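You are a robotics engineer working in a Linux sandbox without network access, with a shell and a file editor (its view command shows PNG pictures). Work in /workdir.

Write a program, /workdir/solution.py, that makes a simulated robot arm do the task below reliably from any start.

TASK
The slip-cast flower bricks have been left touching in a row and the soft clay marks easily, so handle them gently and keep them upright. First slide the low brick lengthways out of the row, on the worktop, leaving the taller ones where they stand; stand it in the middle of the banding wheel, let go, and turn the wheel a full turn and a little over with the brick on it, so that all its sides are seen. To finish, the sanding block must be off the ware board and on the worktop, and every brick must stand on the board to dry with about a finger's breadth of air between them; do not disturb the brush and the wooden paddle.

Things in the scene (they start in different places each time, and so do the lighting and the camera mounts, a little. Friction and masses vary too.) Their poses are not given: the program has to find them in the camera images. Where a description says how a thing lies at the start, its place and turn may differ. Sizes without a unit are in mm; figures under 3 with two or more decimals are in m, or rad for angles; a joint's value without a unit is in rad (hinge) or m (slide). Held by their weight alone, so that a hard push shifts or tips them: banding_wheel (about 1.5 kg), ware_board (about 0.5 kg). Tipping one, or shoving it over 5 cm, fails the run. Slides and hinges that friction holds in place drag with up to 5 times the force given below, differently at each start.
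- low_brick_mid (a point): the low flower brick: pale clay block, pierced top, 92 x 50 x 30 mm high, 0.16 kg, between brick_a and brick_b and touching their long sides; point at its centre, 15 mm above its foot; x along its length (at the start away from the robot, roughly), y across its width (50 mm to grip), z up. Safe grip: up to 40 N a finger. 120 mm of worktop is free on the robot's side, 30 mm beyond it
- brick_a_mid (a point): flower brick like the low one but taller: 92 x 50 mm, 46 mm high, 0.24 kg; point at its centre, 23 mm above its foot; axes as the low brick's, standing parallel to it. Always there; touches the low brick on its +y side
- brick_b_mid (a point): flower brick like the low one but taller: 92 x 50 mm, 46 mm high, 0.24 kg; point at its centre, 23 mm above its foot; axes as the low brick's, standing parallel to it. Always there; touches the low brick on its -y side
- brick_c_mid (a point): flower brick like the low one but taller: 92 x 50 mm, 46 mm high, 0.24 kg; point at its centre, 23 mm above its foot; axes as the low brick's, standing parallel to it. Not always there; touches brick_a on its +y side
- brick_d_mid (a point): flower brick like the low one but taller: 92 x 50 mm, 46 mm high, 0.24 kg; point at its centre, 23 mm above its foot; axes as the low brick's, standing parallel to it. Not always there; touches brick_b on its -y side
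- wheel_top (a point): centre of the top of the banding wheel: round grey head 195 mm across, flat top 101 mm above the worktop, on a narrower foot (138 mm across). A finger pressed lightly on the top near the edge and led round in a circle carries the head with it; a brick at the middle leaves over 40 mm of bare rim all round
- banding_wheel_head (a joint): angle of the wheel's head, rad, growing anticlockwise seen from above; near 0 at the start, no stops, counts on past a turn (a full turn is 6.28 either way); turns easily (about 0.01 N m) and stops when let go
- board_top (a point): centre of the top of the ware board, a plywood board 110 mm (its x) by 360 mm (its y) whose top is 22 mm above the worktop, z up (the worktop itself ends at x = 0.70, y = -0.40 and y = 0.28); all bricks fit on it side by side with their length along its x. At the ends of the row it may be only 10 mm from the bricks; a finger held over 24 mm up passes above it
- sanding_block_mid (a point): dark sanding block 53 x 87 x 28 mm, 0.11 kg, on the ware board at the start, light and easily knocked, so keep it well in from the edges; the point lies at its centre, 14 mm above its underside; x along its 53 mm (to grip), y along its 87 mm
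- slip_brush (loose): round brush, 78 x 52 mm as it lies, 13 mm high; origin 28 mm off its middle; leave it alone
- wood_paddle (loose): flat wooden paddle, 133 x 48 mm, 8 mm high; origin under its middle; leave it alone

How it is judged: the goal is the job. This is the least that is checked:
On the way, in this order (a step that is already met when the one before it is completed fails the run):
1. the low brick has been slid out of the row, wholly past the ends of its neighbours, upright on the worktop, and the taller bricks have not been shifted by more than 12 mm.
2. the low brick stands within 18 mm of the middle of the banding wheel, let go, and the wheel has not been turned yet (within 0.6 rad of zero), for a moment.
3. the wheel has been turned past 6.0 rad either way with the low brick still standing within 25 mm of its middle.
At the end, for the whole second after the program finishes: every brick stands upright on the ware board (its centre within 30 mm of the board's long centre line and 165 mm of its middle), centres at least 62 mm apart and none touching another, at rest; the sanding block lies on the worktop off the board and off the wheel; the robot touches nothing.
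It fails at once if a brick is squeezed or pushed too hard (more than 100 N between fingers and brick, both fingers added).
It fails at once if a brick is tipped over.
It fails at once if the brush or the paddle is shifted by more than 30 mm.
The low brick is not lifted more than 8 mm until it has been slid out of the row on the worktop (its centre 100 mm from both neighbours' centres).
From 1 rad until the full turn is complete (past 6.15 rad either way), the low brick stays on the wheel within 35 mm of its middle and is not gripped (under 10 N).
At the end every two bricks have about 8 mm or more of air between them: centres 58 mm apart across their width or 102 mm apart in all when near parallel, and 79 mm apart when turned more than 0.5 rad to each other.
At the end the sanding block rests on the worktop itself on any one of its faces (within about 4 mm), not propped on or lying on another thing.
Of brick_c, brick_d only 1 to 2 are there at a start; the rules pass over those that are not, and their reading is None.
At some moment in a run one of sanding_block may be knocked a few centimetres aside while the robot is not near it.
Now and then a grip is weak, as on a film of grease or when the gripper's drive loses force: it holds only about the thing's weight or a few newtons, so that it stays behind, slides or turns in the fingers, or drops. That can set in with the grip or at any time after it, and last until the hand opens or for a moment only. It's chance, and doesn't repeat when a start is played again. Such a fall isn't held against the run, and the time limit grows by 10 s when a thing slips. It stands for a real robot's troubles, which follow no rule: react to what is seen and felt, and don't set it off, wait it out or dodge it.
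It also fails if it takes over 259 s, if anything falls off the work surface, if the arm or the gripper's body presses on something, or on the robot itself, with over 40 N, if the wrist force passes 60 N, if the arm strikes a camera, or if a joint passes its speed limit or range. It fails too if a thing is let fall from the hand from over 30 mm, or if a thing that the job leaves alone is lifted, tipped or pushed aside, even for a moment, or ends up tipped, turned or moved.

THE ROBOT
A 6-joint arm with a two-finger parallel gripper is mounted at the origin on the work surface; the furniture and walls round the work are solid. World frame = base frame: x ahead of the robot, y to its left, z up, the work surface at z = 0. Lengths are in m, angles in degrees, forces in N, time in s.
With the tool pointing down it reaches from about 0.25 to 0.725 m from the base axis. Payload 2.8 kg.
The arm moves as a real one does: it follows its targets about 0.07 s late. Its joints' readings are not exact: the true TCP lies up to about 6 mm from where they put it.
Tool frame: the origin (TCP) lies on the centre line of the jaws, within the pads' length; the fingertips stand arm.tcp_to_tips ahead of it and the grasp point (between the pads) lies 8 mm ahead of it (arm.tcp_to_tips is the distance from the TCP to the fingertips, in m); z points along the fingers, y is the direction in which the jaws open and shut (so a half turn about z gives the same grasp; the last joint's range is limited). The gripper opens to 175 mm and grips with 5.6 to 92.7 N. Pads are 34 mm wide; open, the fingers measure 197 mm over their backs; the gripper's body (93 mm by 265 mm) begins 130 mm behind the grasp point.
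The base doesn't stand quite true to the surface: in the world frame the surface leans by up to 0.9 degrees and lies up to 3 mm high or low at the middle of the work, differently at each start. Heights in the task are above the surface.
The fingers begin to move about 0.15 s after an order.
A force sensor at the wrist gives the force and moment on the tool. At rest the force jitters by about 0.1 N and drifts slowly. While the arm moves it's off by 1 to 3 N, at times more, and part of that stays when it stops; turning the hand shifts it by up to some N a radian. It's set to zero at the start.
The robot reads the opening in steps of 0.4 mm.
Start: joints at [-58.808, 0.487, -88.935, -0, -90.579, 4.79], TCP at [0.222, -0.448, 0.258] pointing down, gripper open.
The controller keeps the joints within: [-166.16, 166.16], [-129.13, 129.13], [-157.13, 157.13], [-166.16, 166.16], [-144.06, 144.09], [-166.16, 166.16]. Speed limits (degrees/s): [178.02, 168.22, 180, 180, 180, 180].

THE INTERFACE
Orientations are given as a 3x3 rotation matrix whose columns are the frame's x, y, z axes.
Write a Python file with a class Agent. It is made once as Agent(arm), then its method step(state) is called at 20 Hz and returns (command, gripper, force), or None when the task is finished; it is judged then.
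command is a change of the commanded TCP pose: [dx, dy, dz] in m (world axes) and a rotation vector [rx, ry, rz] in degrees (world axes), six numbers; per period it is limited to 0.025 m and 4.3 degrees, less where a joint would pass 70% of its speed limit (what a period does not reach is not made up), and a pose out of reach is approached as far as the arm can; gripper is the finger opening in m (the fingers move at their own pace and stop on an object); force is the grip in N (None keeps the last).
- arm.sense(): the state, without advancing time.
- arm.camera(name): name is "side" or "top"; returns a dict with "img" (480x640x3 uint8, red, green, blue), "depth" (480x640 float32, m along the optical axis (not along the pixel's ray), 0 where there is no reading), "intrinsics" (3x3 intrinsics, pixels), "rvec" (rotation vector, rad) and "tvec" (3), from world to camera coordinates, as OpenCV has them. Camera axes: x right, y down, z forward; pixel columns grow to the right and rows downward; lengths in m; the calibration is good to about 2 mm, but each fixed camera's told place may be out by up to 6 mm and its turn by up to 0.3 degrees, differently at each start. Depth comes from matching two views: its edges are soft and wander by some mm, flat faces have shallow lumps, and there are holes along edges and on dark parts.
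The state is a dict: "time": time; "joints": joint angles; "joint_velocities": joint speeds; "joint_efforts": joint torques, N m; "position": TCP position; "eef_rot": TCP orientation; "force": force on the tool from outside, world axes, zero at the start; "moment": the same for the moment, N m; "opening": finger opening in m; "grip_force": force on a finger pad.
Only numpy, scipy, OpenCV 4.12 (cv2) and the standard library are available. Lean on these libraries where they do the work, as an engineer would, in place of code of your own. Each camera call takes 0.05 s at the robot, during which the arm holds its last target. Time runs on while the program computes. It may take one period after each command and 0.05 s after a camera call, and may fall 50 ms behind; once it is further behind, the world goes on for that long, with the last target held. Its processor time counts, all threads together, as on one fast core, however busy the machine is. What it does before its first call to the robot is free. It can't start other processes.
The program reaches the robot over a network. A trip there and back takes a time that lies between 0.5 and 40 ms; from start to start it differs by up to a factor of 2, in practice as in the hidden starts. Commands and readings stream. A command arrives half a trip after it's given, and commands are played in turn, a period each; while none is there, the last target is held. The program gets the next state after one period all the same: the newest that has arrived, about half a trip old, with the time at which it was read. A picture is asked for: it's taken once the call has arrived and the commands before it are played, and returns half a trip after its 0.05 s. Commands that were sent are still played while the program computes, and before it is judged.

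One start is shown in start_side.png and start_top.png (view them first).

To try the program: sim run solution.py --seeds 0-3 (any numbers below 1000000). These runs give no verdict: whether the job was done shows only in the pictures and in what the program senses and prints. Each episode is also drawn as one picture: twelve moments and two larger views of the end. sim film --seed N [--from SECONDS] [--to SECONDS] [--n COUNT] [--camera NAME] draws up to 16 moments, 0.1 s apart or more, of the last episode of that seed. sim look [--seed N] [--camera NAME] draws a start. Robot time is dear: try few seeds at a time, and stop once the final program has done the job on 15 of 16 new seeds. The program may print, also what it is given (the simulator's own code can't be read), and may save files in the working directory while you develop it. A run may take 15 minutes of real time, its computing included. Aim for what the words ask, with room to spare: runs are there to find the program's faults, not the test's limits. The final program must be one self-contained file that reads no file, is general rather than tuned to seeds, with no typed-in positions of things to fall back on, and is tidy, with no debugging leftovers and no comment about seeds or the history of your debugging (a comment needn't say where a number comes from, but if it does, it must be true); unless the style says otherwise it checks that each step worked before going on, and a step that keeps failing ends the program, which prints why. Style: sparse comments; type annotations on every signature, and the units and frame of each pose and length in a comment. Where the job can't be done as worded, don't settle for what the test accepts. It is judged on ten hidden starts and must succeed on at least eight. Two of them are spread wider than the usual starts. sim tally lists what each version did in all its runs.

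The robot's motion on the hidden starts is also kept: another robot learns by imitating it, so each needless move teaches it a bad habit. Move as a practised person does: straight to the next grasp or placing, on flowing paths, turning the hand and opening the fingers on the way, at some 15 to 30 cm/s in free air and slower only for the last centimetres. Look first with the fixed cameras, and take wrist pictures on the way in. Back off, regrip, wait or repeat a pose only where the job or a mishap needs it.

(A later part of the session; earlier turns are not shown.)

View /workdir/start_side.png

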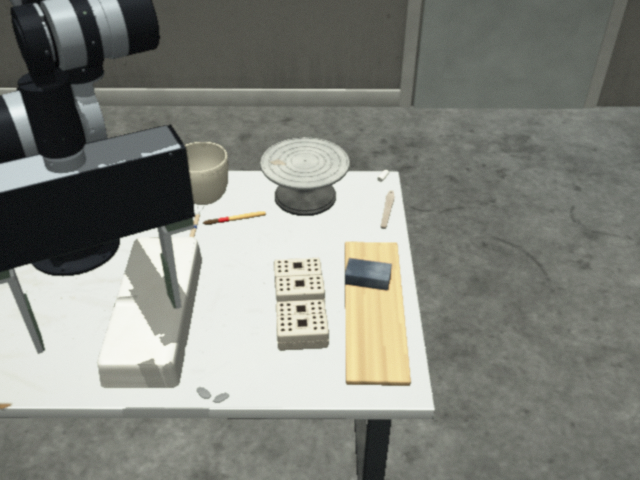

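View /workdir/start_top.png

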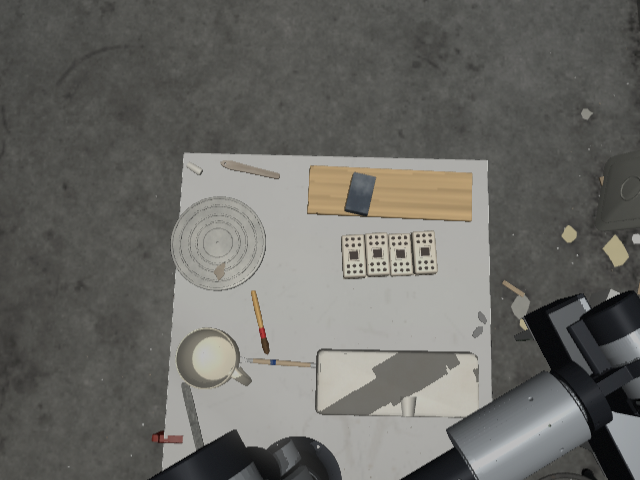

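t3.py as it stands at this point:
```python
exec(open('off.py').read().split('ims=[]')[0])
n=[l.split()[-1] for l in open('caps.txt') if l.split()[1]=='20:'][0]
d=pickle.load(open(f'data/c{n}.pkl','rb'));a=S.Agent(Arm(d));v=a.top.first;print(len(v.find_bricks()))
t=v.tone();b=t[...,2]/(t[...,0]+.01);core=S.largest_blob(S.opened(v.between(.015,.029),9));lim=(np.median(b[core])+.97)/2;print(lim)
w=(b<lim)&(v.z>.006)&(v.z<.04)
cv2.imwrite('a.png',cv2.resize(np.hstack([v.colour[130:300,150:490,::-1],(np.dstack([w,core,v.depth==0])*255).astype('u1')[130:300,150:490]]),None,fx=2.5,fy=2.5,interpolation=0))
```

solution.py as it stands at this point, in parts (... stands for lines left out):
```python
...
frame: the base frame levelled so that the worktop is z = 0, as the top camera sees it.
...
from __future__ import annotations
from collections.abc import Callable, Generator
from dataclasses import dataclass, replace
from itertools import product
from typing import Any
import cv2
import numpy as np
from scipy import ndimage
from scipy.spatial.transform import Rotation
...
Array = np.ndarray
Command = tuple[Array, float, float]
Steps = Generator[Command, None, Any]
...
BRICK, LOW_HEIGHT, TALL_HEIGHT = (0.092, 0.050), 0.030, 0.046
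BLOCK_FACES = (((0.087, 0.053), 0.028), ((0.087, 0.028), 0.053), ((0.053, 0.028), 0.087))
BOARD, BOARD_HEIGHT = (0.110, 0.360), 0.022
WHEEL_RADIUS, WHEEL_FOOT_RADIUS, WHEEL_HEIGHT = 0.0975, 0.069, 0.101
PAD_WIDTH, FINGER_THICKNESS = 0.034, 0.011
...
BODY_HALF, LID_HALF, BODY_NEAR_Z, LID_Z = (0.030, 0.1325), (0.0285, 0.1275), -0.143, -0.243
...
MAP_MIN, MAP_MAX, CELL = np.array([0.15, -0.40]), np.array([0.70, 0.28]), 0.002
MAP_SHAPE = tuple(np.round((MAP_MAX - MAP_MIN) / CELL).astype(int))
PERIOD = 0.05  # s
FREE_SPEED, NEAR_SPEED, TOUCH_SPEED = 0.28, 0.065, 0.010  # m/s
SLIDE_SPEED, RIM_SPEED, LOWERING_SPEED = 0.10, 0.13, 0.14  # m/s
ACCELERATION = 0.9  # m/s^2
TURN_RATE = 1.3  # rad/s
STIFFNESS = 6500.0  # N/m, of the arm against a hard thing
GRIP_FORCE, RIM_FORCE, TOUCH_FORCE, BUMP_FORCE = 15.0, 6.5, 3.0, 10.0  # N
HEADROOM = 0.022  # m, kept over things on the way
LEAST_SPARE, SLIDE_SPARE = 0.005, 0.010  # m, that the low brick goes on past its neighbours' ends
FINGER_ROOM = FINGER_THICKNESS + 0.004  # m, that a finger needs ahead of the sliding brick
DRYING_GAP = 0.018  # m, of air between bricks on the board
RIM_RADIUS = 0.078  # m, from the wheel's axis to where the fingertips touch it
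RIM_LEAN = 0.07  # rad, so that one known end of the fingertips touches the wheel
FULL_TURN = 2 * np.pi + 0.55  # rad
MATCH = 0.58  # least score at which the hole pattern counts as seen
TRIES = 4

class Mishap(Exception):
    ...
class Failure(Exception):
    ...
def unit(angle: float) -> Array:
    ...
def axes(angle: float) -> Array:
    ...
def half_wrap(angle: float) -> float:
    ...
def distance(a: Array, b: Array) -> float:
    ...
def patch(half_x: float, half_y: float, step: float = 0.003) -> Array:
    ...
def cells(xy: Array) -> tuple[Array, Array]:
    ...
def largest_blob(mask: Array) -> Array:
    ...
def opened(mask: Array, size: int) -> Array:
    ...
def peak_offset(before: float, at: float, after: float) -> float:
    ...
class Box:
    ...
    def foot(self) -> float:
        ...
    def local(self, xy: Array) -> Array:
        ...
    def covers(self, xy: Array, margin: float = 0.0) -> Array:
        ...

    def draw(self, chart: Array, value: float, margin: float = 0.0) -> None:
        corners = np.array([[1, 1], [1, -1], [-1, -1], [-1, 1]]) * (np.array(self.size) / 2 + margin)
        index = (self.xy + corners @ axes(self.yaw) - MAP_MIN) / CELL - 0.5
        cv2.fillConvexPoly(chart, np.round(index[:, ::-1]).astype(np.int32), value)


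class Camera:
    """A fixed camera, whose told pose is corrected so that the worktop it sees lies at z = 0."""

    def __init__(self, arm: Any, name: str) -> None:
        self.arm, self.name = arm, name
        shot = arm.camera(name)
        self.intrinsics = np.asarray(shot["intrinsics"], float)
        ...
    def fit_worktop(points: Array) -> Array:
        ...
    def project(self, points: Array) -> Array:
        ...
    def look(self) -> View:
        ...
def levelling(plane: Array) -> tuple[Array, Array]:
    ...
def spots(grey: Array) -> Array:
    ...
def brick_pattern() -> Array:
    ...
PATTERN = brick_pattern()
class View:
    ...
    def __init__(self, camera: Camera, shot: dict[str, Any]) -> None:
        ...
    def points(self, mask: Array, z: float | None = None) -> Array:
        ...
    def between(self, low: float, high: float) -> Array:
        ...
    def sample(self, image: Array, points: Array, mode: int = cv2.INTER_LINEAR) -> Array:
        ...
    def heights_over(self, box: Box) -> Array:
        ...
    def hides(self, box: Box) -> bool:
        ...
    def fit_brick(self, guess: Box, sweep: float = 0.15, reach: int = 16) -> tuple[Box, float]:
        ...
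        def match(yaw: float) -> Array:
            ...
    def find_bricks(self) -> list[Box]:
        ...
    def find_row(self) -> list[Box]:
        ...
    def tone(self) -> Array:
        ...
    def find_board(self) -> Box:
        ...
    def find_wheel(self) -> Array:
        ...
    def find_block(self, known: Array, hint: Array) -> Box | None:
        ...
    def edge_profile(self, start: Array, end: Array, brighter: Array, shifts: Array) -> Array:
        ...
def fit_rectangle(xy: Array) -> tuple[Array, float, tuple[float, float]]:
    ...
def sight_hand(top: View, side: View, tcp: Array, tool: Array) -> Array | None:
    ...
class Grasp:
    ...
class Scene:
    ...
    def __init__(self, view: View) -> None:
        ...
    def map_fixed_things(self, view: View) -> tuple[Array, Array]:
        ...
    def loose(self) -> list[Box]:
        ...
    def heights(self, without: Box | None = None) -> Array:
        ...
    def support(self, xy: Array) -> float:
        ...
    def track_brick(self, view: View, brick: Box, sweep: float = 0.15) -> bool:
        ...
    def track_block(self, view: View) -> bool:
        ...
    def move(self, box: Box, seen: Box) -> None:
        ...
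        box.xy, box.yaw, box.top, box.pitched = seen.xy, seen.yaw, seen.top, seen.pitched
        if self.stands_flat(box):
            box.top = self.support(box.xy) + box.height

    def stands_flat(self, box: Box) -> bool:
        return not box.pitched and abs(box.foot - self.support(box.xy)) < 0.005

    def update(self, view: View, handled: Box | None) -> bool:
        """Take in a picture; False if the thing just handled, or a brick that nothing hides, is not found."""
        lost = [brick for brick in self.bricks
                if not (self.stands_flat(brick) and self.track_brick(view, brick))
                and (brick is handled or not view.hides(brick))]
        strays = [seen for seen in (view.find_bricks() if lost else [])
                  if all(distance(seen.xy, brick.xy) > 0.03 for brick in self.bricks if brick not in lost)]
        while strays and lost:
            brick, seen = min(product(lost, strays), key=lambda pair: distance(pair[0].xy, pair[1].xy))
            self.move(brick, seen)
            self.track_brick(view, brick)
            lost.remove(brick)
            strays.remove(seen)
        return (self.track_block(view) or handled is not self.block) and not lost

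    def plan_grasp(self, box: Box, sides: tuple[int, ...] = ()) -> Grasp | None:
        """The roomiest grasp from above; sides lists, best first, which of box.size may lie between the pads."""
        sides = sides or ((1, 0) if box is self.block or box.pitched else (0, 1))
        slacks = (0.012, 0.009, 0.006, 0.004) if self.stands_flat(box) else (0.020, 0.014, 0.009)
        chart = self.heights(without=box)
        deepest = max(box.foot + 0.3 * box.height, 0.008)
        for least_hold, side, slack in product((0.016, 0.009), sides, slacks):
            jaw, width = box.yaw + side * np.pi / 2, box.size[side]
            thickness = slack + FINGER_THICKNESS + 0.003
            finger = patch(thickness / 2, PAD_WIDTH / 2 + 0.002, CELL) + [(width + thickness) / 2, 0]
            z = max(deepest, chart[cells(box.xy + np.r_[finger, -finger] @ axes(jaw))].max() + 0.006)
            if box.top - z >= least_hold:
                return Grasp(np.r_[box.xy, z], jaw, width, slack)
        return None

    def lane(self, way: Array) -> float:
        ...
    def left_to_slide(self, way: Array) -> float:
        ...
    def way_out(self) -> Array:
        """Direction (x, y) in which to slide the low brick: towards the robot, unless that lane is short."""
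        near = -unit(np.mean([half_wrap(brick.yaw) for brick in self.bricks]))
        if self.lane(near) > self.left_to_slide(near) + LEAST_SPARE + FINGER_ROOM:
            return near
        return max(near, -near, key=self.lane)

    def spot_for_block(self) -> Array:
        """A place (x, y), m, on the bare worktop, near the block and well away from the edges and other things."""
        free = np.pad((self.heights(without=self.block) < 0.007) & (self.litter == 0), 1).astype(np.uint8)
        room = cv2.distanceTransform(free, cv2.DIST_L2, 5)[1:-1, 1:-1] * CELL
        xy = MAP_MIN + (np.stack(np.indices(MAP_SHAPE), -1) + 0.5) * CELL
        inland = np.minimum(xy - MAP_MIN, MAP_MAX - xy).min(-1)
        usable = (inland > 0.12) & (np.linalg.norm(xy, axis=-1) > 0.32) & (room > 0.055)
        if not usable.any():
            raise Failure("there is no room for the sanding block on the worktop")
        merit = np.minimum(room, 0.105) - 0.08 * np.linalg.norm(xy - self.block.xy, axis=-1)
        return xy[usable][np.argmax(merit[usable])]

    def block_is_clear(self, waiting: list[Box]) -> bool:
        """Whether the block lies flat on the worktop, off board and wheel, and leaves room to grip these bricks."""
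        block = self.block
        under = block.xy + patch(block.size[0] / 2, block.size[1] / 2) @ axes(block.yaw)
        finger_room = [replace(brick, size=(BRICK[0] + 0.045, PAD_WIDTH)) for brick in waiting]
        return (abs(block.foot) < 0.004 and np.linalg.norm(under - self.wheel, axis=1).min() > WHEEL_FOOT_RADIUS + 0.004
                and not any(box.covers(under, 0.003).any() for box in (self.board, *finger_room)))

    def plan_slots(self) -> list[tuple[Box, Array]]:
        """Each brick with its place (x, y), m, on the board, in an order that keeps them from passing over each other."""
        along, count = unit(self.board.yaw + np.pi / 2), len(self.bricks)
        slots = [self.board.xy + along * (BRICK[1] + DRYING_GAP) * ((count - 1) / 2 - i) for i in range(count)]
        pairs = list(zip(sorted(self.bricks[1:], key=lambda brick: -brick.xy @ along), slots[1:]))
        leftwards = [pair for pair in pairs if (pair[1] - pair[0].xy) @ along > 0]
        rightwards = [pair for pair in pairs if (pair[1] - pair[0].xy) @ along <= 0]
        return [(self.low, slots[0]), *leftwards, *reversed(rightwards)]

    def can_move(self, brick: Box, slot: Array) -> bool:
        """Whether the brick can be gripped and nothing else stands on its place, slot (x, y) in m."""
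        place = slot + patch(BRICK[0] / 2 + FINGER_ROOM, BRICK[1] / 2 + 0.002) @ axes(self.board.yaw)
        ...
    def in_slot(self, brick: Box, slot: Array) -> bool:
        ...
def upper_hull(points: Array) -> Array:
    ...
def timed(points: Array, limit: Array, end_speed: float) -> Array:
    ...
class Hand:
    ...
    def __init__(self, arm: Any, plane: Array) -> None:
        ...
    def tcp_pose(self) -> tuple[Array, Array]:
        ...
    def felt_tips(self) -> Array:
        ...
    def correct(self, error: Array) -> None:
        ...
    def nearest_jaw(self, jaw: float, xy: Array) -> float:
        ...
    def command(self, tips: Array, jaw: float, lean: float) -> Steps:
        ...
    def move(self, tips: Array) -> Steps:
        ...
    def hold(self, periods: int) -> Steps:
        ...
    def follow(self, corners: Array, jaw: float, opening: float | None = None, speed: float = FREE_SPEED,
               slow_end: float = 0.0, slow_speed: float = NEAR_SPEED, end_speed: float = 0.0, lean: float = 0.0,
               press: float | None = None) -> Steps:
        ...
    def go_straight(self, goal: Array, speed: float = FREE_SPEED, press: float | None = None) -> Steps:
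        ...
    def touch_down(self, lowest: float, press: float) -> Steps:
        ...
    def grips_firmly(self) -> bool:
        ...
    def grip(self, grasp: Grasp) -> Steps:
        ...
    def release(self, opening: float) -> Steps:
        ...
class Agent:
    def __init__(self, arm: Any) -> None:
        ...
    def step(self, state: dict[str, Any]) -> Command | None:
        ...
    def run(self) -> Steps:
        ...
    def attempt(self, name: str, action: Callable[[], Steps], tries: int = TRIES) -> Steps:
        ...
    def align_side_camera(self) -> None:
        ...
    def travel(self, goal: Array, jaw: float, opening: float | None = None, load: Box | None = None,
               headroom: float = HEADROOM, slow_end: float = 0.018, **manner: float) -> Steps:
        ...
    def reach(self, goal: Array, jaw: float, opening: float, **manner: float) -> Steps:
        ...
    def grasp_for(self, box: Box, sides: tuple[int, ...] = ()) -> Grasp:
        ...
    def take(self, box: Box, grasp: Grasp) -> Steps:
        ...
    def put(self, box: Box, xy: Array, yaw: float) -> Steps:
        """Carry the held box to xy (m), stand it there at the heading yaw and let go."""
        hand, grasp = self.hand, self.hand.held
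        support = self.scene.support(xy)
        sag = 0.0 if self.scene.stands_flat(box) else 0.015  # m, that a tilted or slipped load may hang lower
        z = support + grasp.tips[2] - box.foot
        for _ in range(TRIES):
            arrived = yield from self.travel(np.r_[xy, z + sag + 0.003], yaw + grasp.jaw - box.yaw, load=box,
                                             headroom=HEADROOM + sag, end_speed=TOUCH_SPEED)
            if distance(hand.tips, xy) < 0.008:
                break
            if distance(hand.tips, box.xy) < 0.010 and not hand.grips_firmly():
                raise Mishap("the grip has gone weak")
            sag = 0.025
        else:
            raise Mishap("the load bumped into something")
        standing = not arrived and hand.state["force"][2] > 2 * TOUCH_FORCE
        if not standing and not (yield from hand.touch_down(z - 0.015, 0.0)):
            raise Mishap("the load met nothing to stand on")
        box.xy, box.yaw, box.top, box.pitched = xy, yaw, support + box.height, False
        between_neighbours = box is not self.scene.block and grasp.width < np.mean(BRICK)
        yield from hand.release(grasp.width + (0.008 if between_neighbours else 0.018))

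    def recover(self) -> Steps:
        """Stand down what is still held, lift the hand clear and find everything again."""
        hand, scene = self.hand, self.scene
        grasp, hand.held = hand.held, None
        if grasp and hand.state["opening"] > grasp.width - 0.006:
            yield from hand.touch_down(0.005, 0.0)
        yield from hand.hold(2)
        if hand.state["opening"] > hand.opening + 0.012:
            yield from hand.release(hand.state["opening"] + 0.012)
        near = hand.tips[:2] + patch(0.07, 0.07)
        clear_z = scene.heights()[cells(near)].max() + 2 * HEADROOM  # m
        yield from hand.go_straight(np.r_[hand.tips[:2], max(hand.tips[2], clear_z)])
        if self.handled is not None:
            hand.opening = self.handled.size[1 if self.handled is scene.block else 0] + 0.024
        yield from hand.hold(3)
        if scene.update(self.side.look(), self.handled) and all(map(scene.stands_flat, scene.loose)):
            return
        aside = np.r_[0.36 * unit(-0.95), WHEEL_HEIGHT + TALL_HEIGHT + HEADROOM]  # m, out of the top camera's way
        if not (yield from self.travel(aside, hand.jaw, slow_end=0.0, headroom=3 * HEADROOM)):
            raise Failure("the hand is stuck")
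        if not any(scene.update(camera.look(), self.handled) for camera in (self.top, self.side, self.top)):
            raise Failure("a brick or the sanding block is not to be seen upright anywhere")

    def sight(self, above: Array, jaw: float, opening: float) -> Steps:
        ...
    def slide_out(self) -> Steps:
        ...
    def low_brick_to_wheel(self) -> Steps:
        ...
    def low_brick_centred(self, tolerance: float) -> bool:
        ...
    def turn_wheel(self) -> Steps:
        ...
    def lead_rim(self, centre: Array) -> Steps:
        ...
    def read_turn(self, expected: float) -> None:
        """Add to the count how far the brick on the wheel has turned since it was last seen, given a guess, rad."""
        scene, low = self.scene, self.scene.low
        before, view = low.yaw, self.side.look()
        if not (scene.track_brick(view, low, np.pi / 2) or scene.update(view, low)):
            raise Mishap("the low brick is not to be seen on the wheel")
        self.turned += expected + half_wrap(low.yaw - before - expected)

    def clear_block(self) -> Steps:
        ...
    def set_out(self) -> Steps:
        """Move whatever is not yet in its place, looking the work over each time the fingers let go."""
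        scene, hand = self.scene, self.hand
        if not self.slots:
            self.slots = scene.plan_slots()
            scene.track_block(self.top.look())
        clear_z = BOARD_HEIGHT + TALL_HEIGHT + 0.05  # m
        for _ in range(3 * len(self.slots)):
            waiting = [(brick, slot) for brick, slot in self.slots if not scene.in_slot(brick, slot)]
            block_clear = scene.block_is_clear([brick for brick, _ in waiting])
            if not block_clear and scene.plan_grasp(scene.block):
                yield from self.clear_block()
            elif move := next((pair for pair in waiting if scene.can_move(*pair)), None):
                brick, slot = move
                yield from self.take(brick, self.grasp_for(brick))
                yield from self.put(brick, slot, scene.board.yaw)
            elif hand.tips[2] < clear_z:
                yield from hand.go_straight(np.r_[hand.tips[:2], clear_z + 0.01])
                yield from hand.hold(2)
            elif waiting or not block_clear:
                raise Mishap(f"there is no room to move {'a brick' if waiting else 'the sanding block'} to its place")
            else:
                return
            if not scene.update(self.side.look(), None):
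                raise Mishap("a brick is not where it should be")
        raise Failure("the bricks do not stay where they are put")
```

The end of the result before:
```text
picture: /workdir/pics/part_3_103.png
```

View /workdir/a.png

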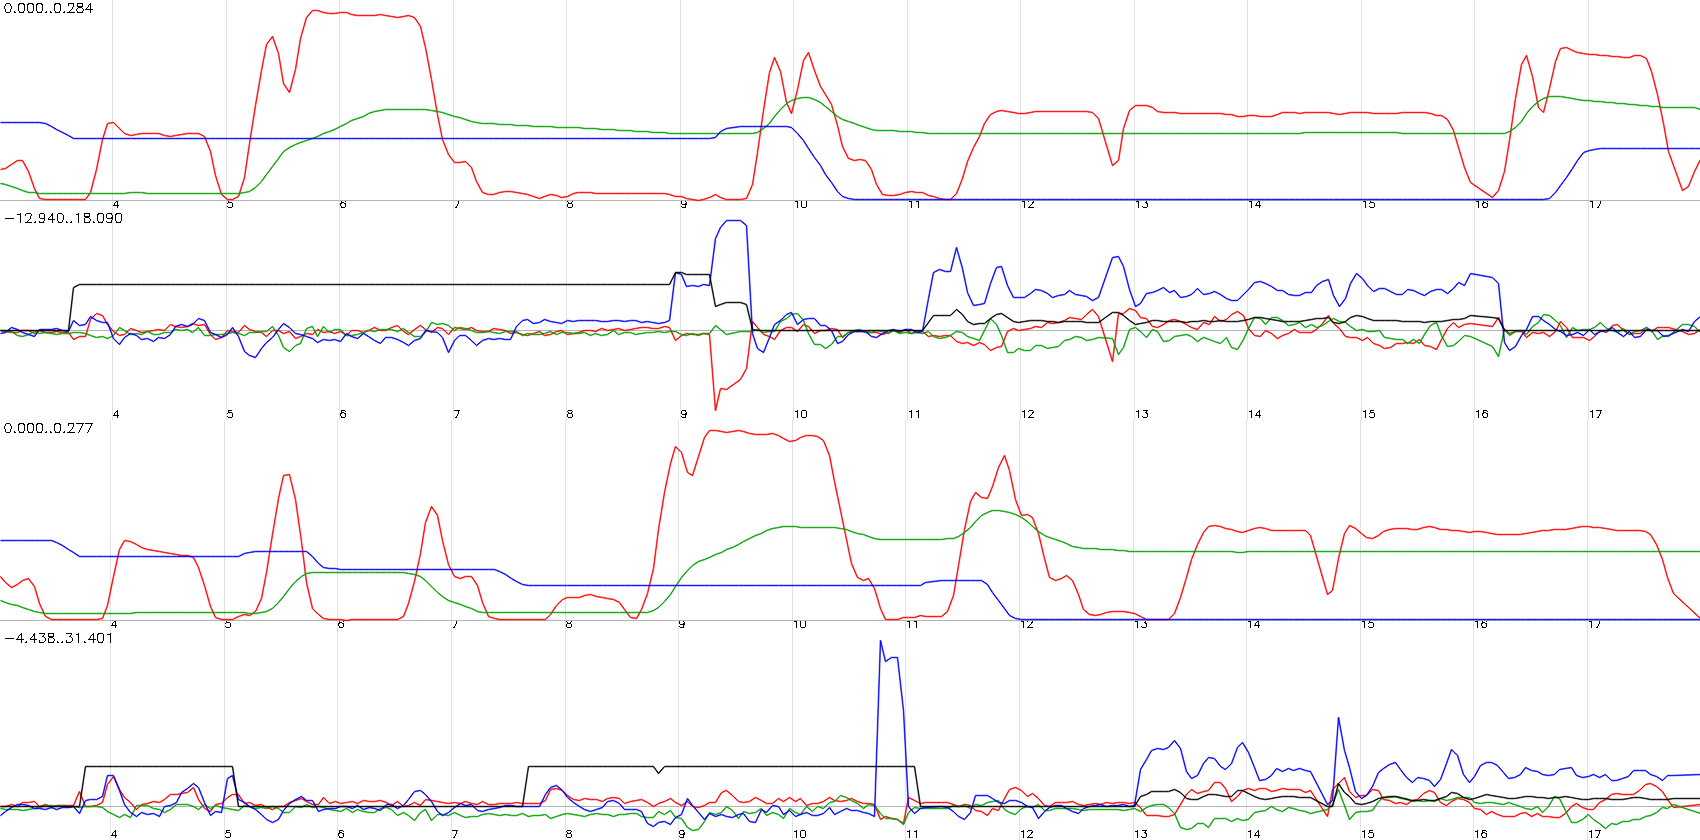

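```bash
cd /workdir; python3 - <<'E'
exec(open('ed.py').read())
sect("        standing = not arrived","        box.xy, box.yaw, box.top, box.pitched = xy",'''        if arrived or hand.state["force"][2] < 2 * TOUCH_FORCE:
            # A load that rides up in a weak grip gives no push, but must be down once the fingertips nearly are.
            yield from hand.touch_down(support + TIP_CLEARANCE, 0.0)
''')
rep("DRYING_GAP =","TIP_CLEARANCE = 0.005  # m, kept under the fingertips when a load is set down\nDRYING_GAP =")
rep("hand.touch_down(0.005, 0.0)","hand.touch_down(scene.support(hand.tips[:2]) + grasp.tips[2] - self.handled.foot, 0.0)")
rep("        clear_z = scene.heights()[cells(near)].max() + 2 * HEADROOM  # m\n","        # m; a finger that faces the side camera must rise further to uncover what lies under the hand\n        clear_z = scene.heights()[cells(near)].max() + 2 * HEADROOM + 0.05 * abs(np.sin(hand.jaw))\n")
sect("    def spot_for_block","    def plan_slots",'''    def spot_for_block(self) -> Array:
        """A place (x, y), m, for the block lying along y, where a knock leaves it clear of edges and loose tools."""
        heights = self.heights(without=self.block)
        tools = (self.litter > 0) & (cv2.dilate(heights, np.ones((11, 11), np.uint8)) < 0.018)
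        for brick in self.bricks:
            finger_room(brick).draw(heights, brick.top)
        shape = np.ones(np.round(np.array(BLOCK_FACES[0][0][::-1]) / CELL).astype(int), np.uint8)
        gap, tool_gap = (CELL * cv2.distanceTransform(1 - cv2.dilate(mask.astype(np.uint8), shape), cv2.DIST_L2, 5)
                         for mask in ((heights > 0.007) | (self.litter > 0), tools))
        xy = MAP_MIN + (np.stack(np.indices(MAP_SHAPE), -1) + 0.5) * CELL
        inland = np.minimum(xy - MAP_MIN, MAP_MAX - xy).min(-1)
        usable = (inland > 0.12) & (np.linalg.norm(xy, axis=-1) > 0.32) & (gap > 0.010)
        if not usable.any():
            raise Failure("there is no room for the sanding block on the worktop")
        merit = np.minimum(gap, 0.06) + 0.5 * np.minimum(tool_gap, 0.08)
        merit -= 0.06 * np.linalg.norm(xy - self.block.xy, axis=-1)
        return xy[usable][np.argmax(merit[usable])]

    def block_is_clear(self, waiting: list[Box]) -> bool:
        """Whether the block lies flat on the worktop, off board and wheel, and leaves room to grip these bricks."""
        block = self.block
        under = block.xy + patch(block.size[0] / 2, block.size[1] / 2) @ axes(block.yaw)
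        off_wheel = np.linalg.norm(under - self.wheel, axis=1).min() > WHEEL_FOOT_RADIUS + 0.004
        in_the_way = any(box.covers(under, 0.003).any() for box in (self.board, *map(finger_room, waiting)))
        return abs(block.foot) < 0.004 and off_wheel and not in_the_way

''')
rep("class Camera:",'''def finger_room(brick: Box) -> Box:
    """The space that the open fingers take up about a brick's ends."""
    return replace(brick, size=(BRICK[0] + 2 * (FINGER_ROOM + 0.005), PAD_WIDTH))


class Camera:''')
rep("        return (self.track_block(view) or handled is not self.block) and not lost\n","        return not lost\n")
rep("False if the thing just handled, or a brick that nothing hides, is not found.","False if the brick just handled, or one that nothing hides, is not found.")
s=s.replace("    def update(self, view","    def track_bricks(self, view").replace("Take in a picture; False","Update all bricks; False")
rep("    def plan_grasp",'''    def update(self, view: View, handled: Box | None) -> bool:
        """Update the bricks and the block; False if one that ought to show is not found."""
        bricks_found = self.track_bricks(view, handled)
        return (self.track_block(view) or handled is not self.block) and bricks_found

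    def plan_grasp''')
rep("or scene.update(view, low))","or scene.track_bricks(view, low))")
rep('''                yield from self.clear_block()
''','''                yield from self.clear_block()
                continue
''')
rep("looking the work over each time the fingers let go","looking the work over each time a brick is let go")
save()
E
cat > t6.py <<'E'
exec(open('off.py').read().split('ims=[]')[0])
ims=[]
for n in [str(k) for k in range(8)]+[l.split()[-1] for l in open('caps.txt')]:
    d=pickle.load(open(f'data/c{n}.pkl','rb'));a=S.Agent(Arm(d));sc=S.Scene(a.top.first);sc.low.xy=sc.wheel;sc.low.top=.131
    sc.block.xy=sc.spot_for_block();sc.block.yaw=np.pi/2;sc.block.top=.075
    im=cv2.applyColorMap(np.clip(sc.heights()/.12*255,0,255).astype('u1'),cv2.COLORMAP_TURBO);im[sc.litter>0]=255;ims.append(cv2.resize(im[::-1,::-1],None,fx=.68,fy=.68,interpolation=3))
cv2.imwrite('a.png',np.vstack([np.hstack(ims[k*8:k*8+8]) for k in range(6)]))
E
python3 t6.py; awk 'length>120{print FILENAME": "FNR}' solution.py; sed -n '/^class Hand/,$p' solution.py
```

View /workdir/a.png

```text
solution.py: 267
solution.py: 330
solution.py: 564
class Hand:
    """Moves the fingertips about, pointing down, and feels what they meet."""

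    def __init__(self, arm: Any, plane: Array) -> None:
        self.arm, self.state = arm, arm.sense()
        self.level, self.shift = levelling(plane)
        self.tips = self.felt_tips()  # m, as commanded
        self.jaw = float(np.arctan2(*-self.state["eef_rot"][1::-1, 1]))  # rad, as commanded
        self.lean = 0.0  # rad, about the jaws' axis, as commanded
        self.opening = float(self.state["opening"])  # m, as commanded
        self.held: Grasp | None = None
        self.unloaded = np.zeros(3)  # N, the wrist's reading just before the last touch
        wrist = np.radians(self.state["joints"][5])
        self.wrist_zero = wrist + self.jaw - np.arctan2(self.tips[1], self.tips[0])  # rad

    def tcp_pose(self) -> tuple[Array, Array]:
        """The TCP's position, m, and the tool's axes, from the joint readings."""
        return self.level @ self.state["position"] + self.shift, self.level @ self.state["eef_rot"]

    def felt_tips(self) -> Array:
        tcp, tool = self.tcp_pose()
        return tcp + tool[:, 2] * self.arm.tcp_to_tips

    def correct(self, error: Array) -> None:
        """Take into account that the hand is seen error (m) away from where its joints put it."""
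        self.shift, self.tips = self.shift + error, self.tips + error

    def nearest_jaw(self, jaw: float, xy: Array) -> float:
        """Of the headings half a turn apart, the nearest that the last joint can take at xy."""
        centre = self.wrist_zero + np.arctan2(xy[1], xy[0])
        options = self.jaw + half_wrap(jaw - self.jaw) + np.pi * np.array([0, -1, 1])
        return float(next(option for option in options if abs(centre - option) < 2.7))

    def command(self, tips: Array, jaw: float, lean: float) -> Steps:
        turn = Rotation.from_euler("ZX", [jaw, lean]) * Rotation.from_euler("ZX", [self.jaw, self.lean]).inv()
        change = np.r_[self.level.T @ (tips - self.tips), turn.as_rotvec(degrees=True)]
        self.tips, self.jaw, self.lean = np.array(tips), jaw, lean
        yield change, self.opening, GRIP_FORCE
        if self.held and self.state["opening"] < self.held.width - 0.006:
            raise Mishap("the load slipped out of the fingers")

    def move(self, tips: Array) -> Steps:
        yield from self.command(tips, self.jaw, self.lean)

    def hold(self, periods: int) -> Steps:
        for _ in range(periods):
            yield from self.move(self.tips)

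    def follow(self, corners: Array, jaw: float, opening: float | None = None, speed: float = FREE_SPEED,
               slow_end: float = 0.0, slow_speed: float = NEAR_SPEED, end_speed: float = 0.0, lean: float = 0.0,
               press: float | None = None) -> Steps:
        """Flow past the corners; gives False if stopped because something pushed back or the grip weakened.

        A corner is (x, y, z) in m and the share of the hand's turn done there; the fingers move as the turn begins.
        The last slow_end (m) are slow. With press (N) the height gives way so as to bear down with that force.
        """
        first = np.array([self.jaw, self.lean])
        turn = [jaw, lean] - first
        scale = np.array([1, 1, 1, max(0.08 * abs(turn[0]), 0.005)])  # counts the turn as path length
        corners = np.vstack([np.r_[self.tips, 0], corners]) * scale
        corners = corners[np.r_[True, np.linalg.norm(np.diff(corners, axis=0), axis=1) > 1e-5]]
        knots = np.r_[0, np.cumsum(np.linalg.norm(np.diff(corners, axis=0), axis=1))]
        s = np.linspace(0, knots[-1], int(knots[-1] / 0.0005) + 3)
        line = np.stack([np.interp(s, knots, column) for column in corners.T], 1)
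        padded = np.pad(line, ((120, 120), (0, 0)), "reflect", reflect_type="odd")
        points = ndimage.gaussian_filter1d(padded, 26, axis=0)[120:-120]
        limit = np.where(s > s[-1] - slow_end, slow_speed, speed)
        limit = np.minimum(limit, TURN_RATE / (abs(turn[0] * np.gradient(points[:, 3] / scale[3], s)) + 1e-6))
        if self.held:
            limit = np.minimum(limit, LOWERING_SPEED / np.maximum(-np.gradient(points[:, 2], s), 1e-6))
        carrying = self.held is not None and press is None and self.grips_firmly()
        rest, lift = np.clip(self.state["force"], -3, 3), 0.0
        for row in timed(points, limit, end_speed) / scale:
            if opening is not None and row[3] > 0.02:
                self.opening = opening
            if press is not None:
                lift = np.clip(lift + 0.25 * (self.state["force"][2] - press) / STIFFNESS, -0.003, 0.003)
                row[2] += lift
            heading = (row[:3] - self.tips) / (np.linalg.norm(row[:3] - self.tips) + 1e-9)
            yield from self.command(row[:3], *(first + row[3] * turn))
            if (rest - self.state["force"]) @ heading > BUMP_FORCE:
                yield from self.move(self.tips + np.clip(self.felt_tips() - self.tips, -0.014, 0.014))
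                return False
            if carrying and not self.grips_firmly():
                yield from self.hold(3)
                return False
            rest += 0.1 * (self.state["force"] - rest)
        return True

    def go_straight(self, goal: Array, speed: float = FREE_SPEED, press: float | None = None) -> Steps:
        return (yield from self.follow(np.r_[goal, 1], self.jaw, speed=speed, lean=self.lean, press=press))

    def touch_down(self, lowest: float, press: float) -> Steps:
        """Sink slowly until something pushes back, then ease off to press (N); False if lowest (m) comes first."""
        forces = [self.state["force"]]
        while self.tips[2] > lowest:
            yield from self.move(self.tips - [0, 0, TOUCH_SPEED * PERIOD])
            self.unloaded = np.median(forces[-8:], 0)
            if self.state["force"][2] - self.unloaded[2] > TOUCH_FORCE:
                yield from self.hold(2)
                push = self.state["force"][2] - self.unloaded[2]
                if push > TOUCH_FORCE:
                    yield from self.move(self.tips + [0, 0, (push - press) / STIFFNESS])
                    return True
            forces.append(self.state["force"])
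        return False

    def grips_firmly(self) -> bool:
        return self.state["grip_force"] > 0.6 * GRIP_FORCE

    def grip(self, grasp: Grasp) -> Steps:
        """Close softly on the thing and check that it is held."""
        while self.opening > grasp.width - 0.016:
            self.opening -= 0.005
            yield from self.hold(1)
        for _ in range(8):
            before = self.state["opening"]
            yield from self.hold(1)
            if self.grips_firmly() and abs(self.state["opening"] - before) < 0.0005:
                break
        else:
            raise Mishap("the fingers took no firm hold")
        if not -0.007 < self.state["opening"] - grasp.width < 0.016:
            raise Mishap("the fingers closed on something of the wrong size")
        self.held = replace(grasp, width=min(grasp.width, float(self.state["opening"])))

    def release(self, opening: float) -> Steps:
        self.held, self.opening = None, opening
        for _ in range(20):
            yield from self.hold(1)
            if self.state["opening"] > opening - 0.005:
                return
        raise Mishap("the fingers did not open")


class Agent:
    def __init__(self, arm: Any) -> None:
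        self.arm = arm
        self.top, self.side = Camera(arm, "top"), Camera(arm, "side")
        self.hand = Hand(arm, (self.top.plane + self.side.plane) / 2)
        self.scene: Scene
        self.way: Array  # direction (x, y) in which the low brick leaves the row
        self.handled: Box | None = None
        self.hand_sighted = False
        self.slid_out = False
        self.slots: list[tuple[Box, Array]] = []
        self.turned = 0.0  # rad, of the wheel
        self.job = self.run()

    def step(self, state: dict[str, Any]) -> Command | None:
        self.hand.state = state
        return next(self.job, None)

    def run(self) -> Steps:
        try:
            self.scene = Scene(self.top.first)
            self.way = self.scene.way_out()
            self.align_side_camera()
            yield from self.attempt("stand the low brick on the wheel", self.low_brick_to_wheel)
            yield from self.attempt("turn the wheel", self.turn_wheel)
            yield from self.attempt("set the bricks out to dry", self.set_out, 2 * TRIES)
            print("Done: the bricks stand on the ware board.")
        except Failure as failure:
            print(f"Stopped: {failure}.")

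    def attempt(self, name: str, action: Callable[[], Steps], tries: int = TRIES) -> Steps:
        for _ in range(tries):
            try:
                return (yield from action())
            except Mishap as mishap:
                print(f"{self.hand.state['time']:.1f} s, trying to {name}: {mishap}.")
                yield from self.recover()
        raise Failure(f"could not {name} in {tries} tries")

    def align_side_camera(self) -> None:
        """Shift the side camera so that it sees the tall bricks where the top camera does."""
        for reach in (24, 6):
            fits = [(brick, *self.side.first.fit_brick(brick, 0.06, reach)) for brick in self.scene.bricks[1:]]
            errors = [brick.xy - seen.xy for brick, seen, score in fits if score > MATCH]
            if not errors:
                raise Failure("the side camera does not show the bricks")
            self.side.place[:2] += np.median(errors, 0)

    def travel(self, goal: Array, jaw: float, opening: float | None = None, load: Box | None = None,
               headroom: float = HEADROOM, slow_end: float = 0.018, **manner: float) -> Steps:
        """Take the fingertips to goal (m) on a low arch over all that is in the way; False if stopped short."""
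        hand = self.hand
        jaw = hand.nearest_jaw(jaw, goal)
        span = max(hand.opening, opening or 0, hand.held.width if hand.held else 0) / 2 + FINGER_THICKNESS
        breadth, hang = PAD_WIDTH / 2, 0.0
        if load is not None:
            breadth, hang = (sum(load.size) - hand.held.width) / 2, hand.held.tips[2] - load.foot
        outline = patch(span + 0.006, breadth + 0.006, 0.004)
        chart = self.scene.heights(without=load)
        shares = np.linspace(0, 1, 41)
        track = hand.tips[:2] + shares[:, None] * (goal[:2] - hand.tips[:2])
        floor = np.array([chart[cells(xy + outline @ axes(hand.jaw + share * (jaw - hand.jaw)))].max()
                          for share, xy in zip(shares, track)]) + hang + headroom
        floor[[0, -1]] = np.maximum(floor[[0, -1]], [hand.tips[2], goal[2]])
        roof = upper_hull(np.c_[shares, floor])
        corners = np.c_[hand.tips[:2] + roof[:, :1] * (goal[:2] - hand.tips[:2]), roof[:, ::-1]]
        corners = np.vstack([corners, np.r_[goal, 1]])
        return (yield from hand.follow(corners, jaw, opening, slow_end=slow_end, **manner))

    def reach(self, goal: Array, jaw: float, opening: float, **manner: float) -> Steps:
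        if not (yield from self.travel(goal, jaw, opening, **manner)):
            raise Mishap("the fingers bumped into something")

    def grasp_for(self, box: Box, sides: tuple[int, ...] = ()) -> Grasp:
        grasp = self.scene.plan_grasp(box, sides)
        if grasp is None:
            raise Mishap("there is no room for the fingers")
        return grasp

    def take(self, box: Box, grasp: Grasp) -> Steps:
        self.handled = box
        manner = {} if self.scene.stands_flat(box) else {"slow_end": 0.05, "slow_speed": NEAR_SPEED / 2}
        yield from self.reach(grasp.tips, grasp.jaw, grasp.width + 2 * grasp.slack, **manner)
        yield from self.hand.grip(grasp)

    def put(self, box: Box, xy: Array, yaw: float) -> Steps:
        """Carry the held box to xy (m), stand it there at the heading yaw and let go."""
        hand, grasp = self.hand, self.hand.held
        support = self.scene.support(xy)
        sag = 0.0 if self.scene.stands_flat(box) else 0.015  # m, that a tilted or slipped load may hang lower
        z = support + grasp.tips[2] - box.foot
        for _ in range(TRIES):
            arrived = yield from self.travel(np.r_[xy, z + sag + 0.003], yaw + grasp.jaw - box.yaw, load=box,
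                                             headroom=HEADROOM + sag, end_speed=TOUCH_SPEED)
            if distance(hand.tips, xy) < 0.008:
                break
            if distance(hand.tips, box.xy) < 0.010 and not hand.grips_firmly():
                raise Mishap("the grip has gone weak")
            sag = 0.025
        else:
            raise Mishap("the load bumped into something")
        if arrived or hand.state["force"][2] < 2 * TOUCH_FORCE:
            # A load that rides up in a weak grip gives no push, but must be down once the fingertips nearly are.
            yield from hand.touch_down(support + TIP_CLEARANCE, 0.0)
        box.xy, box.yaw, box.top, box.pitched = xy, yaw, support + box.height, False
        between_neighbours = box is not self.scene.block and grasp.width < np.mean(BRICK)
        yield from hand.release(grasp.width + (0.008 if between_neighbours else 0.018))

    def recover(self) -> Steps:
        """Stand down what is still held, lift the hand clear and find everything again."""
        hand, scene = self.hand, self.scene
        grasp, hand.held = hand.held, None
        if grasp and hand.state["opening"] > grasp.width - 0.006:
            yield from hand.touch_down(scene.support(hand.tips[:2]) + grasp.tips[2] - self.handled.foot, 0.0)
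        yield from hand.hold(2)
        if hand.state["opening"] > hand.opening + 0.012:
            yield from hand.release(hand.state["opening"] + 0.012)
        near = hand.tips[:2] + patch(0.07, 0.07)
        # m; a finger that faces the side camera must rise further to uncover what lies under the hand
        clear_z = scene.heights()[cells(near)].max() + 2 * HEADROOM + 0.05 * abs(np.sin(hand.jaw))
        yield from hand.go_straight(np.r_[hand.tips[:2], max(hand.tips[2], clear_z)])
        if self.handled is not None:
            hand.opening = self.handled.size[1 if self.handled is scene.block else 0] + 0.024
        yield from hand.hold(3)
        if scene.update(self.side.look(), self.handled) and all(map(scene.stands_flat, scene.loose)):
            return
        aside = np.r_[0.36 * unit(-0.95), WHEEL_HEIGHT + TALL_HEIGHT + HEADROOM]  # m, out of the top camera's way
        if not (yield from self.travel(aside, hand.jaw, slow_end=0.0, headroom=3 * HEADROOM)):
            raise Failure("the hand is stuck")
        if not any(scene.update(camera.look(), self.handled) for camera in (self.top, self.side, self.top)):
            raise Failure("a brick or the sanding block is not to be seen upright anywhere")

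    def sight(self, above: Array, jaw: float, opening: float) -> Steps:
        """Stop at above (m) on the way in and learn where the cameras see the hand."""
        hand = self.hand
        yield from self.reach(above, jaw, opening, slow_end=0.0)
        yield from hand.hold(2)
        views = self.top.look(), self.side.look()
        hand.state = self.arm.sense()
        error = sight_hand(*views, *hand.tcp_pose())
        if error is None:
            raise Mishap("the cameras did not make out the gripper")
        hand.correct(error)
        self.hand_sighted = True

    def slide_out(self) -> Steps:
        """Draw the low brick along the worktop until it is past its neighbours, and keep hold of it.

        It is held by its ends. If the lane is too short for a finger ahead of it, it goes the last part by its sides.
        """
        hand, scene, low = self.hand, self.scene, self.scene.low
        while not self.slid_out:
            left, lane = scene.left_to_slide(self.way), scene.lane(self.way)
            if lane > left + LEAST_SPARE + FINGER_ROOM:
                side, length = 0, min(left + SLIDE_SPARE, lane - FINGER_ROOM)
            elif lane < left + 0.001:
                raise Failure("there is no room to slide the low brick out of the row")
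            elif left > (BRICK[0] - PAD_WIDTH) / 2 - 0.003:
                side, length = 0, min(lane - FINGER_ROOM - 0.007, left - 0.010)
            else:
                side, length = 1, np.clip(lane - 0.004, left + 0.001, left + SLIDE_SPARE)
            grasp = self.grasp_for(low, (side,))
            if not self.hand_sighted:
                yield from self.sight(np.r_[low.xy, TALL_HEIGHT + 0.05], grasp.jaw, grasp.width + 2 * grasp.slack)
            yield from self.take(low, grasp)
            goal = np.r_[low.xy + length * self.way, hand.tips[2]]
            if not (yield from hand.go_straight(goal, SLIDE_SPEED / (1 + 2 * side), press=1.5)):
                yield from hand.go_straight(hand.tips - np.r_[0.010 * self.way, 0], NEAR_SPEED)
                low.xy = hand.tips[:2]
                raise Mishap("the low brick jammed")
            yield from hand.hold(3)
            if distance(hand.felt_tips(), goal) > 0.004:
                raise Mishap("the low brick did not come all the way")
            low.xy, self.slid_out = goal[:2], length > left
            if not self.slid_out:
                yield from hand.release(grasp.width + 0.008)
            elif not hand.grips_firmly():
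                yield from hand.release(grasp.width + 0.006)
                raise Mishap("the grip has gone weak")

    def low_brick_to_wheel(self) -> Steps:
        scene, low = self.scene, self.scene.low
        if not self.slid_out:
            yield from self.slide_out()
        elif not self.low_brick_centred(0.008):
            yield from self.take(low, self.grasp_for(low))
        else:
            return
        # The jaws end up across the side camera's view, so that no finger hides the brick.
        jaw = half_wrap(self.hand.jaw)
        yield from self.put(low, scene.wheel, low.yaw + np.clip(jaw, -0.3, 0.3) - jaw)
        if not scene.track_brick(self.side.look(), low, 0.3) or not self.low_brick_centred(0.012):
            raise Mishap("the low brick does not stand in the middle of the wheel")

    def low_brick_centred(self, tolerance: float) -> bool:
        low = self.scene.low
        return distance(low.xy, self.scene.wheel) < tolerance and abs(low.foot - WHEEL_HEIGHT) < 0.004

    def turn_wheel(self) -> Steps:
        """Press the shut fingers on the rim beside the brick and lead it round, reading the turn off the brick."""
        hand, scene = self.hand, self.scene
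        bearing = half_wrap(scene.low.yaw - np.pi / 4) - np.pi / 4
        jaw = hand.nearest_jaw(hand.jaw, scene.wheel)
        lean = np.copysign(RIM_LEAN, np.cos(jaw))
        # m, of the circle of the fingertips' middle, which lies beside their touching end
        centre = scene.wheel + np.sign(lean) * unit(jaw + np.pi / 2) * (PAD_WIDTH / 2 - 0.001)
        rim = np.r_[centre + RIM_RADIUS * unit(bearing), WHEEL_HEIGHT + 0.003]
        yield from self.reach(rim, jaw, 0.0, end_speed=TOUCH_SPEED, lean=lean)
        if not (yield from hand.touch_down(WHEEL_HEIGHT - 0.008, RIM_FORCE)):
            raise Mishap("the fingers did not meet the wheel")
        for _ in range(TRIES):
            yield from self.lead_rim(centre)
            if self.turned > FULL_TURN - 0.4:
                return
        raise Mishap("the wheel does not follow the fingers")

    def lead_rim(self, centre: Array) -> Steps:
        """Lead the fingertips anticlockwise about centre (m) until the wheel should have made its turn."""
        hand = self.hand
        radius, start = distance(hand.tips, centre), np.arctan2(*(hand.tips[:2] - centre)[::-1])
        led = read_at = speed = 0.0
        while (left := FULL_TURN - self.turned - (led - read_at)) > 0.005:
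            speed = min(speed + 0.4 * PERIOD, RIM_SPEED, np.sqrt(0.8 * left * radius))
            led += min(speed * PERIOD / radius, left)
            # Giving way along the radius keeps the fingers from dragging the wheel's foot.
            force = hand.state["force"] - hand.unloaded
            radius += 0.6 * force[:2] @ unit(start + led) / STIFFNESS
            radius = np.clip(radius, RIM_RADIUS - 0.008, RIM_RADIUS + 0.008)
            z = max(hand.tips[2] + 0.35 * (force[2] - RIM_FORCE) / STIFFNESS, WHEEL_HEIGHT - 0.010)
            yield from hand.move(np.r_[centre + radius * unit(start + led), z])
            if read_at == 0 and led > 2.0 and left > 1.0:
                # The brick looks the same after half a turn, so the count needs a reading part way.
                self.read_turn(0.7 * led)
                read_at = led
        yield from hand.hold(2)
        self.read_turn(0.95 * (led - read_at))

    def read_turn(self, expected: float) -> None:
        """Add to the count how far the brick on the wheel has turned since it was last seen, given a guess, rad."""
        scene, low = self.scene, self.scene.low
        before, view = low.yaw, self.side.look()
        if not (scene.track_brick(view, low, np.pi / 2) or scene.track_bricks(view, low)):
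            raise Mishap("the low brick is not to be seen on the wheel")
        self.turned += expected + half_wrap(low.yaw - before - expected)

    def clear_block(self) -> Steps:
        """Move the sanding block to the worktop, with a last look on the way in since it is easily knocked."""
        scene, block = self.scene, self.scene.block
        if self.handled is not block:
            self.handled, grasp = block, self.grasp_for(block)
            above = np.r_[block.xy, block.top + 1.2 * (grasp.width + 0.02)]  # m, where the fingers do not hide it
            yield from self.reach(above, grasp.jaw, grasp.width + 2 * grasp.slack, slow_end=0.0)
            if not scene.track_block(self.side.look()):
                raise Mishap("the sanding block is not to be seen")
        grasp = self.grasp_for(block)
        yield from self.take(block, grasp)
        yield from self.put(block, scene.spot_for_block(), block.yaw - grasp.jaw)

    def set_out(self) -> Steps:
        """Move whatever is not yet in its place, looking the work over each time a brick is let go."""
        scene, hand = self.scene, self.hand
        if not self.slots:
            self.slots = scene.plan_slots()
            scene.track_block(self.top.look())
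        clear_z = BOARD_HEIGHT + TALL_HEIGHT + 0.05  # m
        for _ in range(3 * len(self.slots)):
            waiting = [(brick, slot) for brick, slot in self.slots if not scene.in_slot(brick, slot)]
            block_clear = scene.block_is_clear([brick for brick, _ in waiting])
            if not block_clear and scene.plan_grasp(scene.block):
                yield from self.clear_block()
                continue
            elif move := next((pair for pair in waiting if scene.can_move(*pair)), None):
                brick, slot = move
                yield from self.take(brick, self.grasp_for(brick))
                yield from self.put(brick, slot, scene.board.yaw)
            elif hand.tips[2] < clear_z:
                yield from hand.go_straight(np.r_[hand.tips[:2], clear_z + 0.01])
                yield from hand.hold(2)
            elif waiting or not block_clear:
                raise Mishap(f"there is no room to move {'a brick' if waiting else 'the sanding block'} to its place")
            else:
                return
            if not scene.update(self.side.look(), None):
                raise Mishap("a brick is not where it should be")
        raise Failure("the bricks do not stay where they are put")
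```

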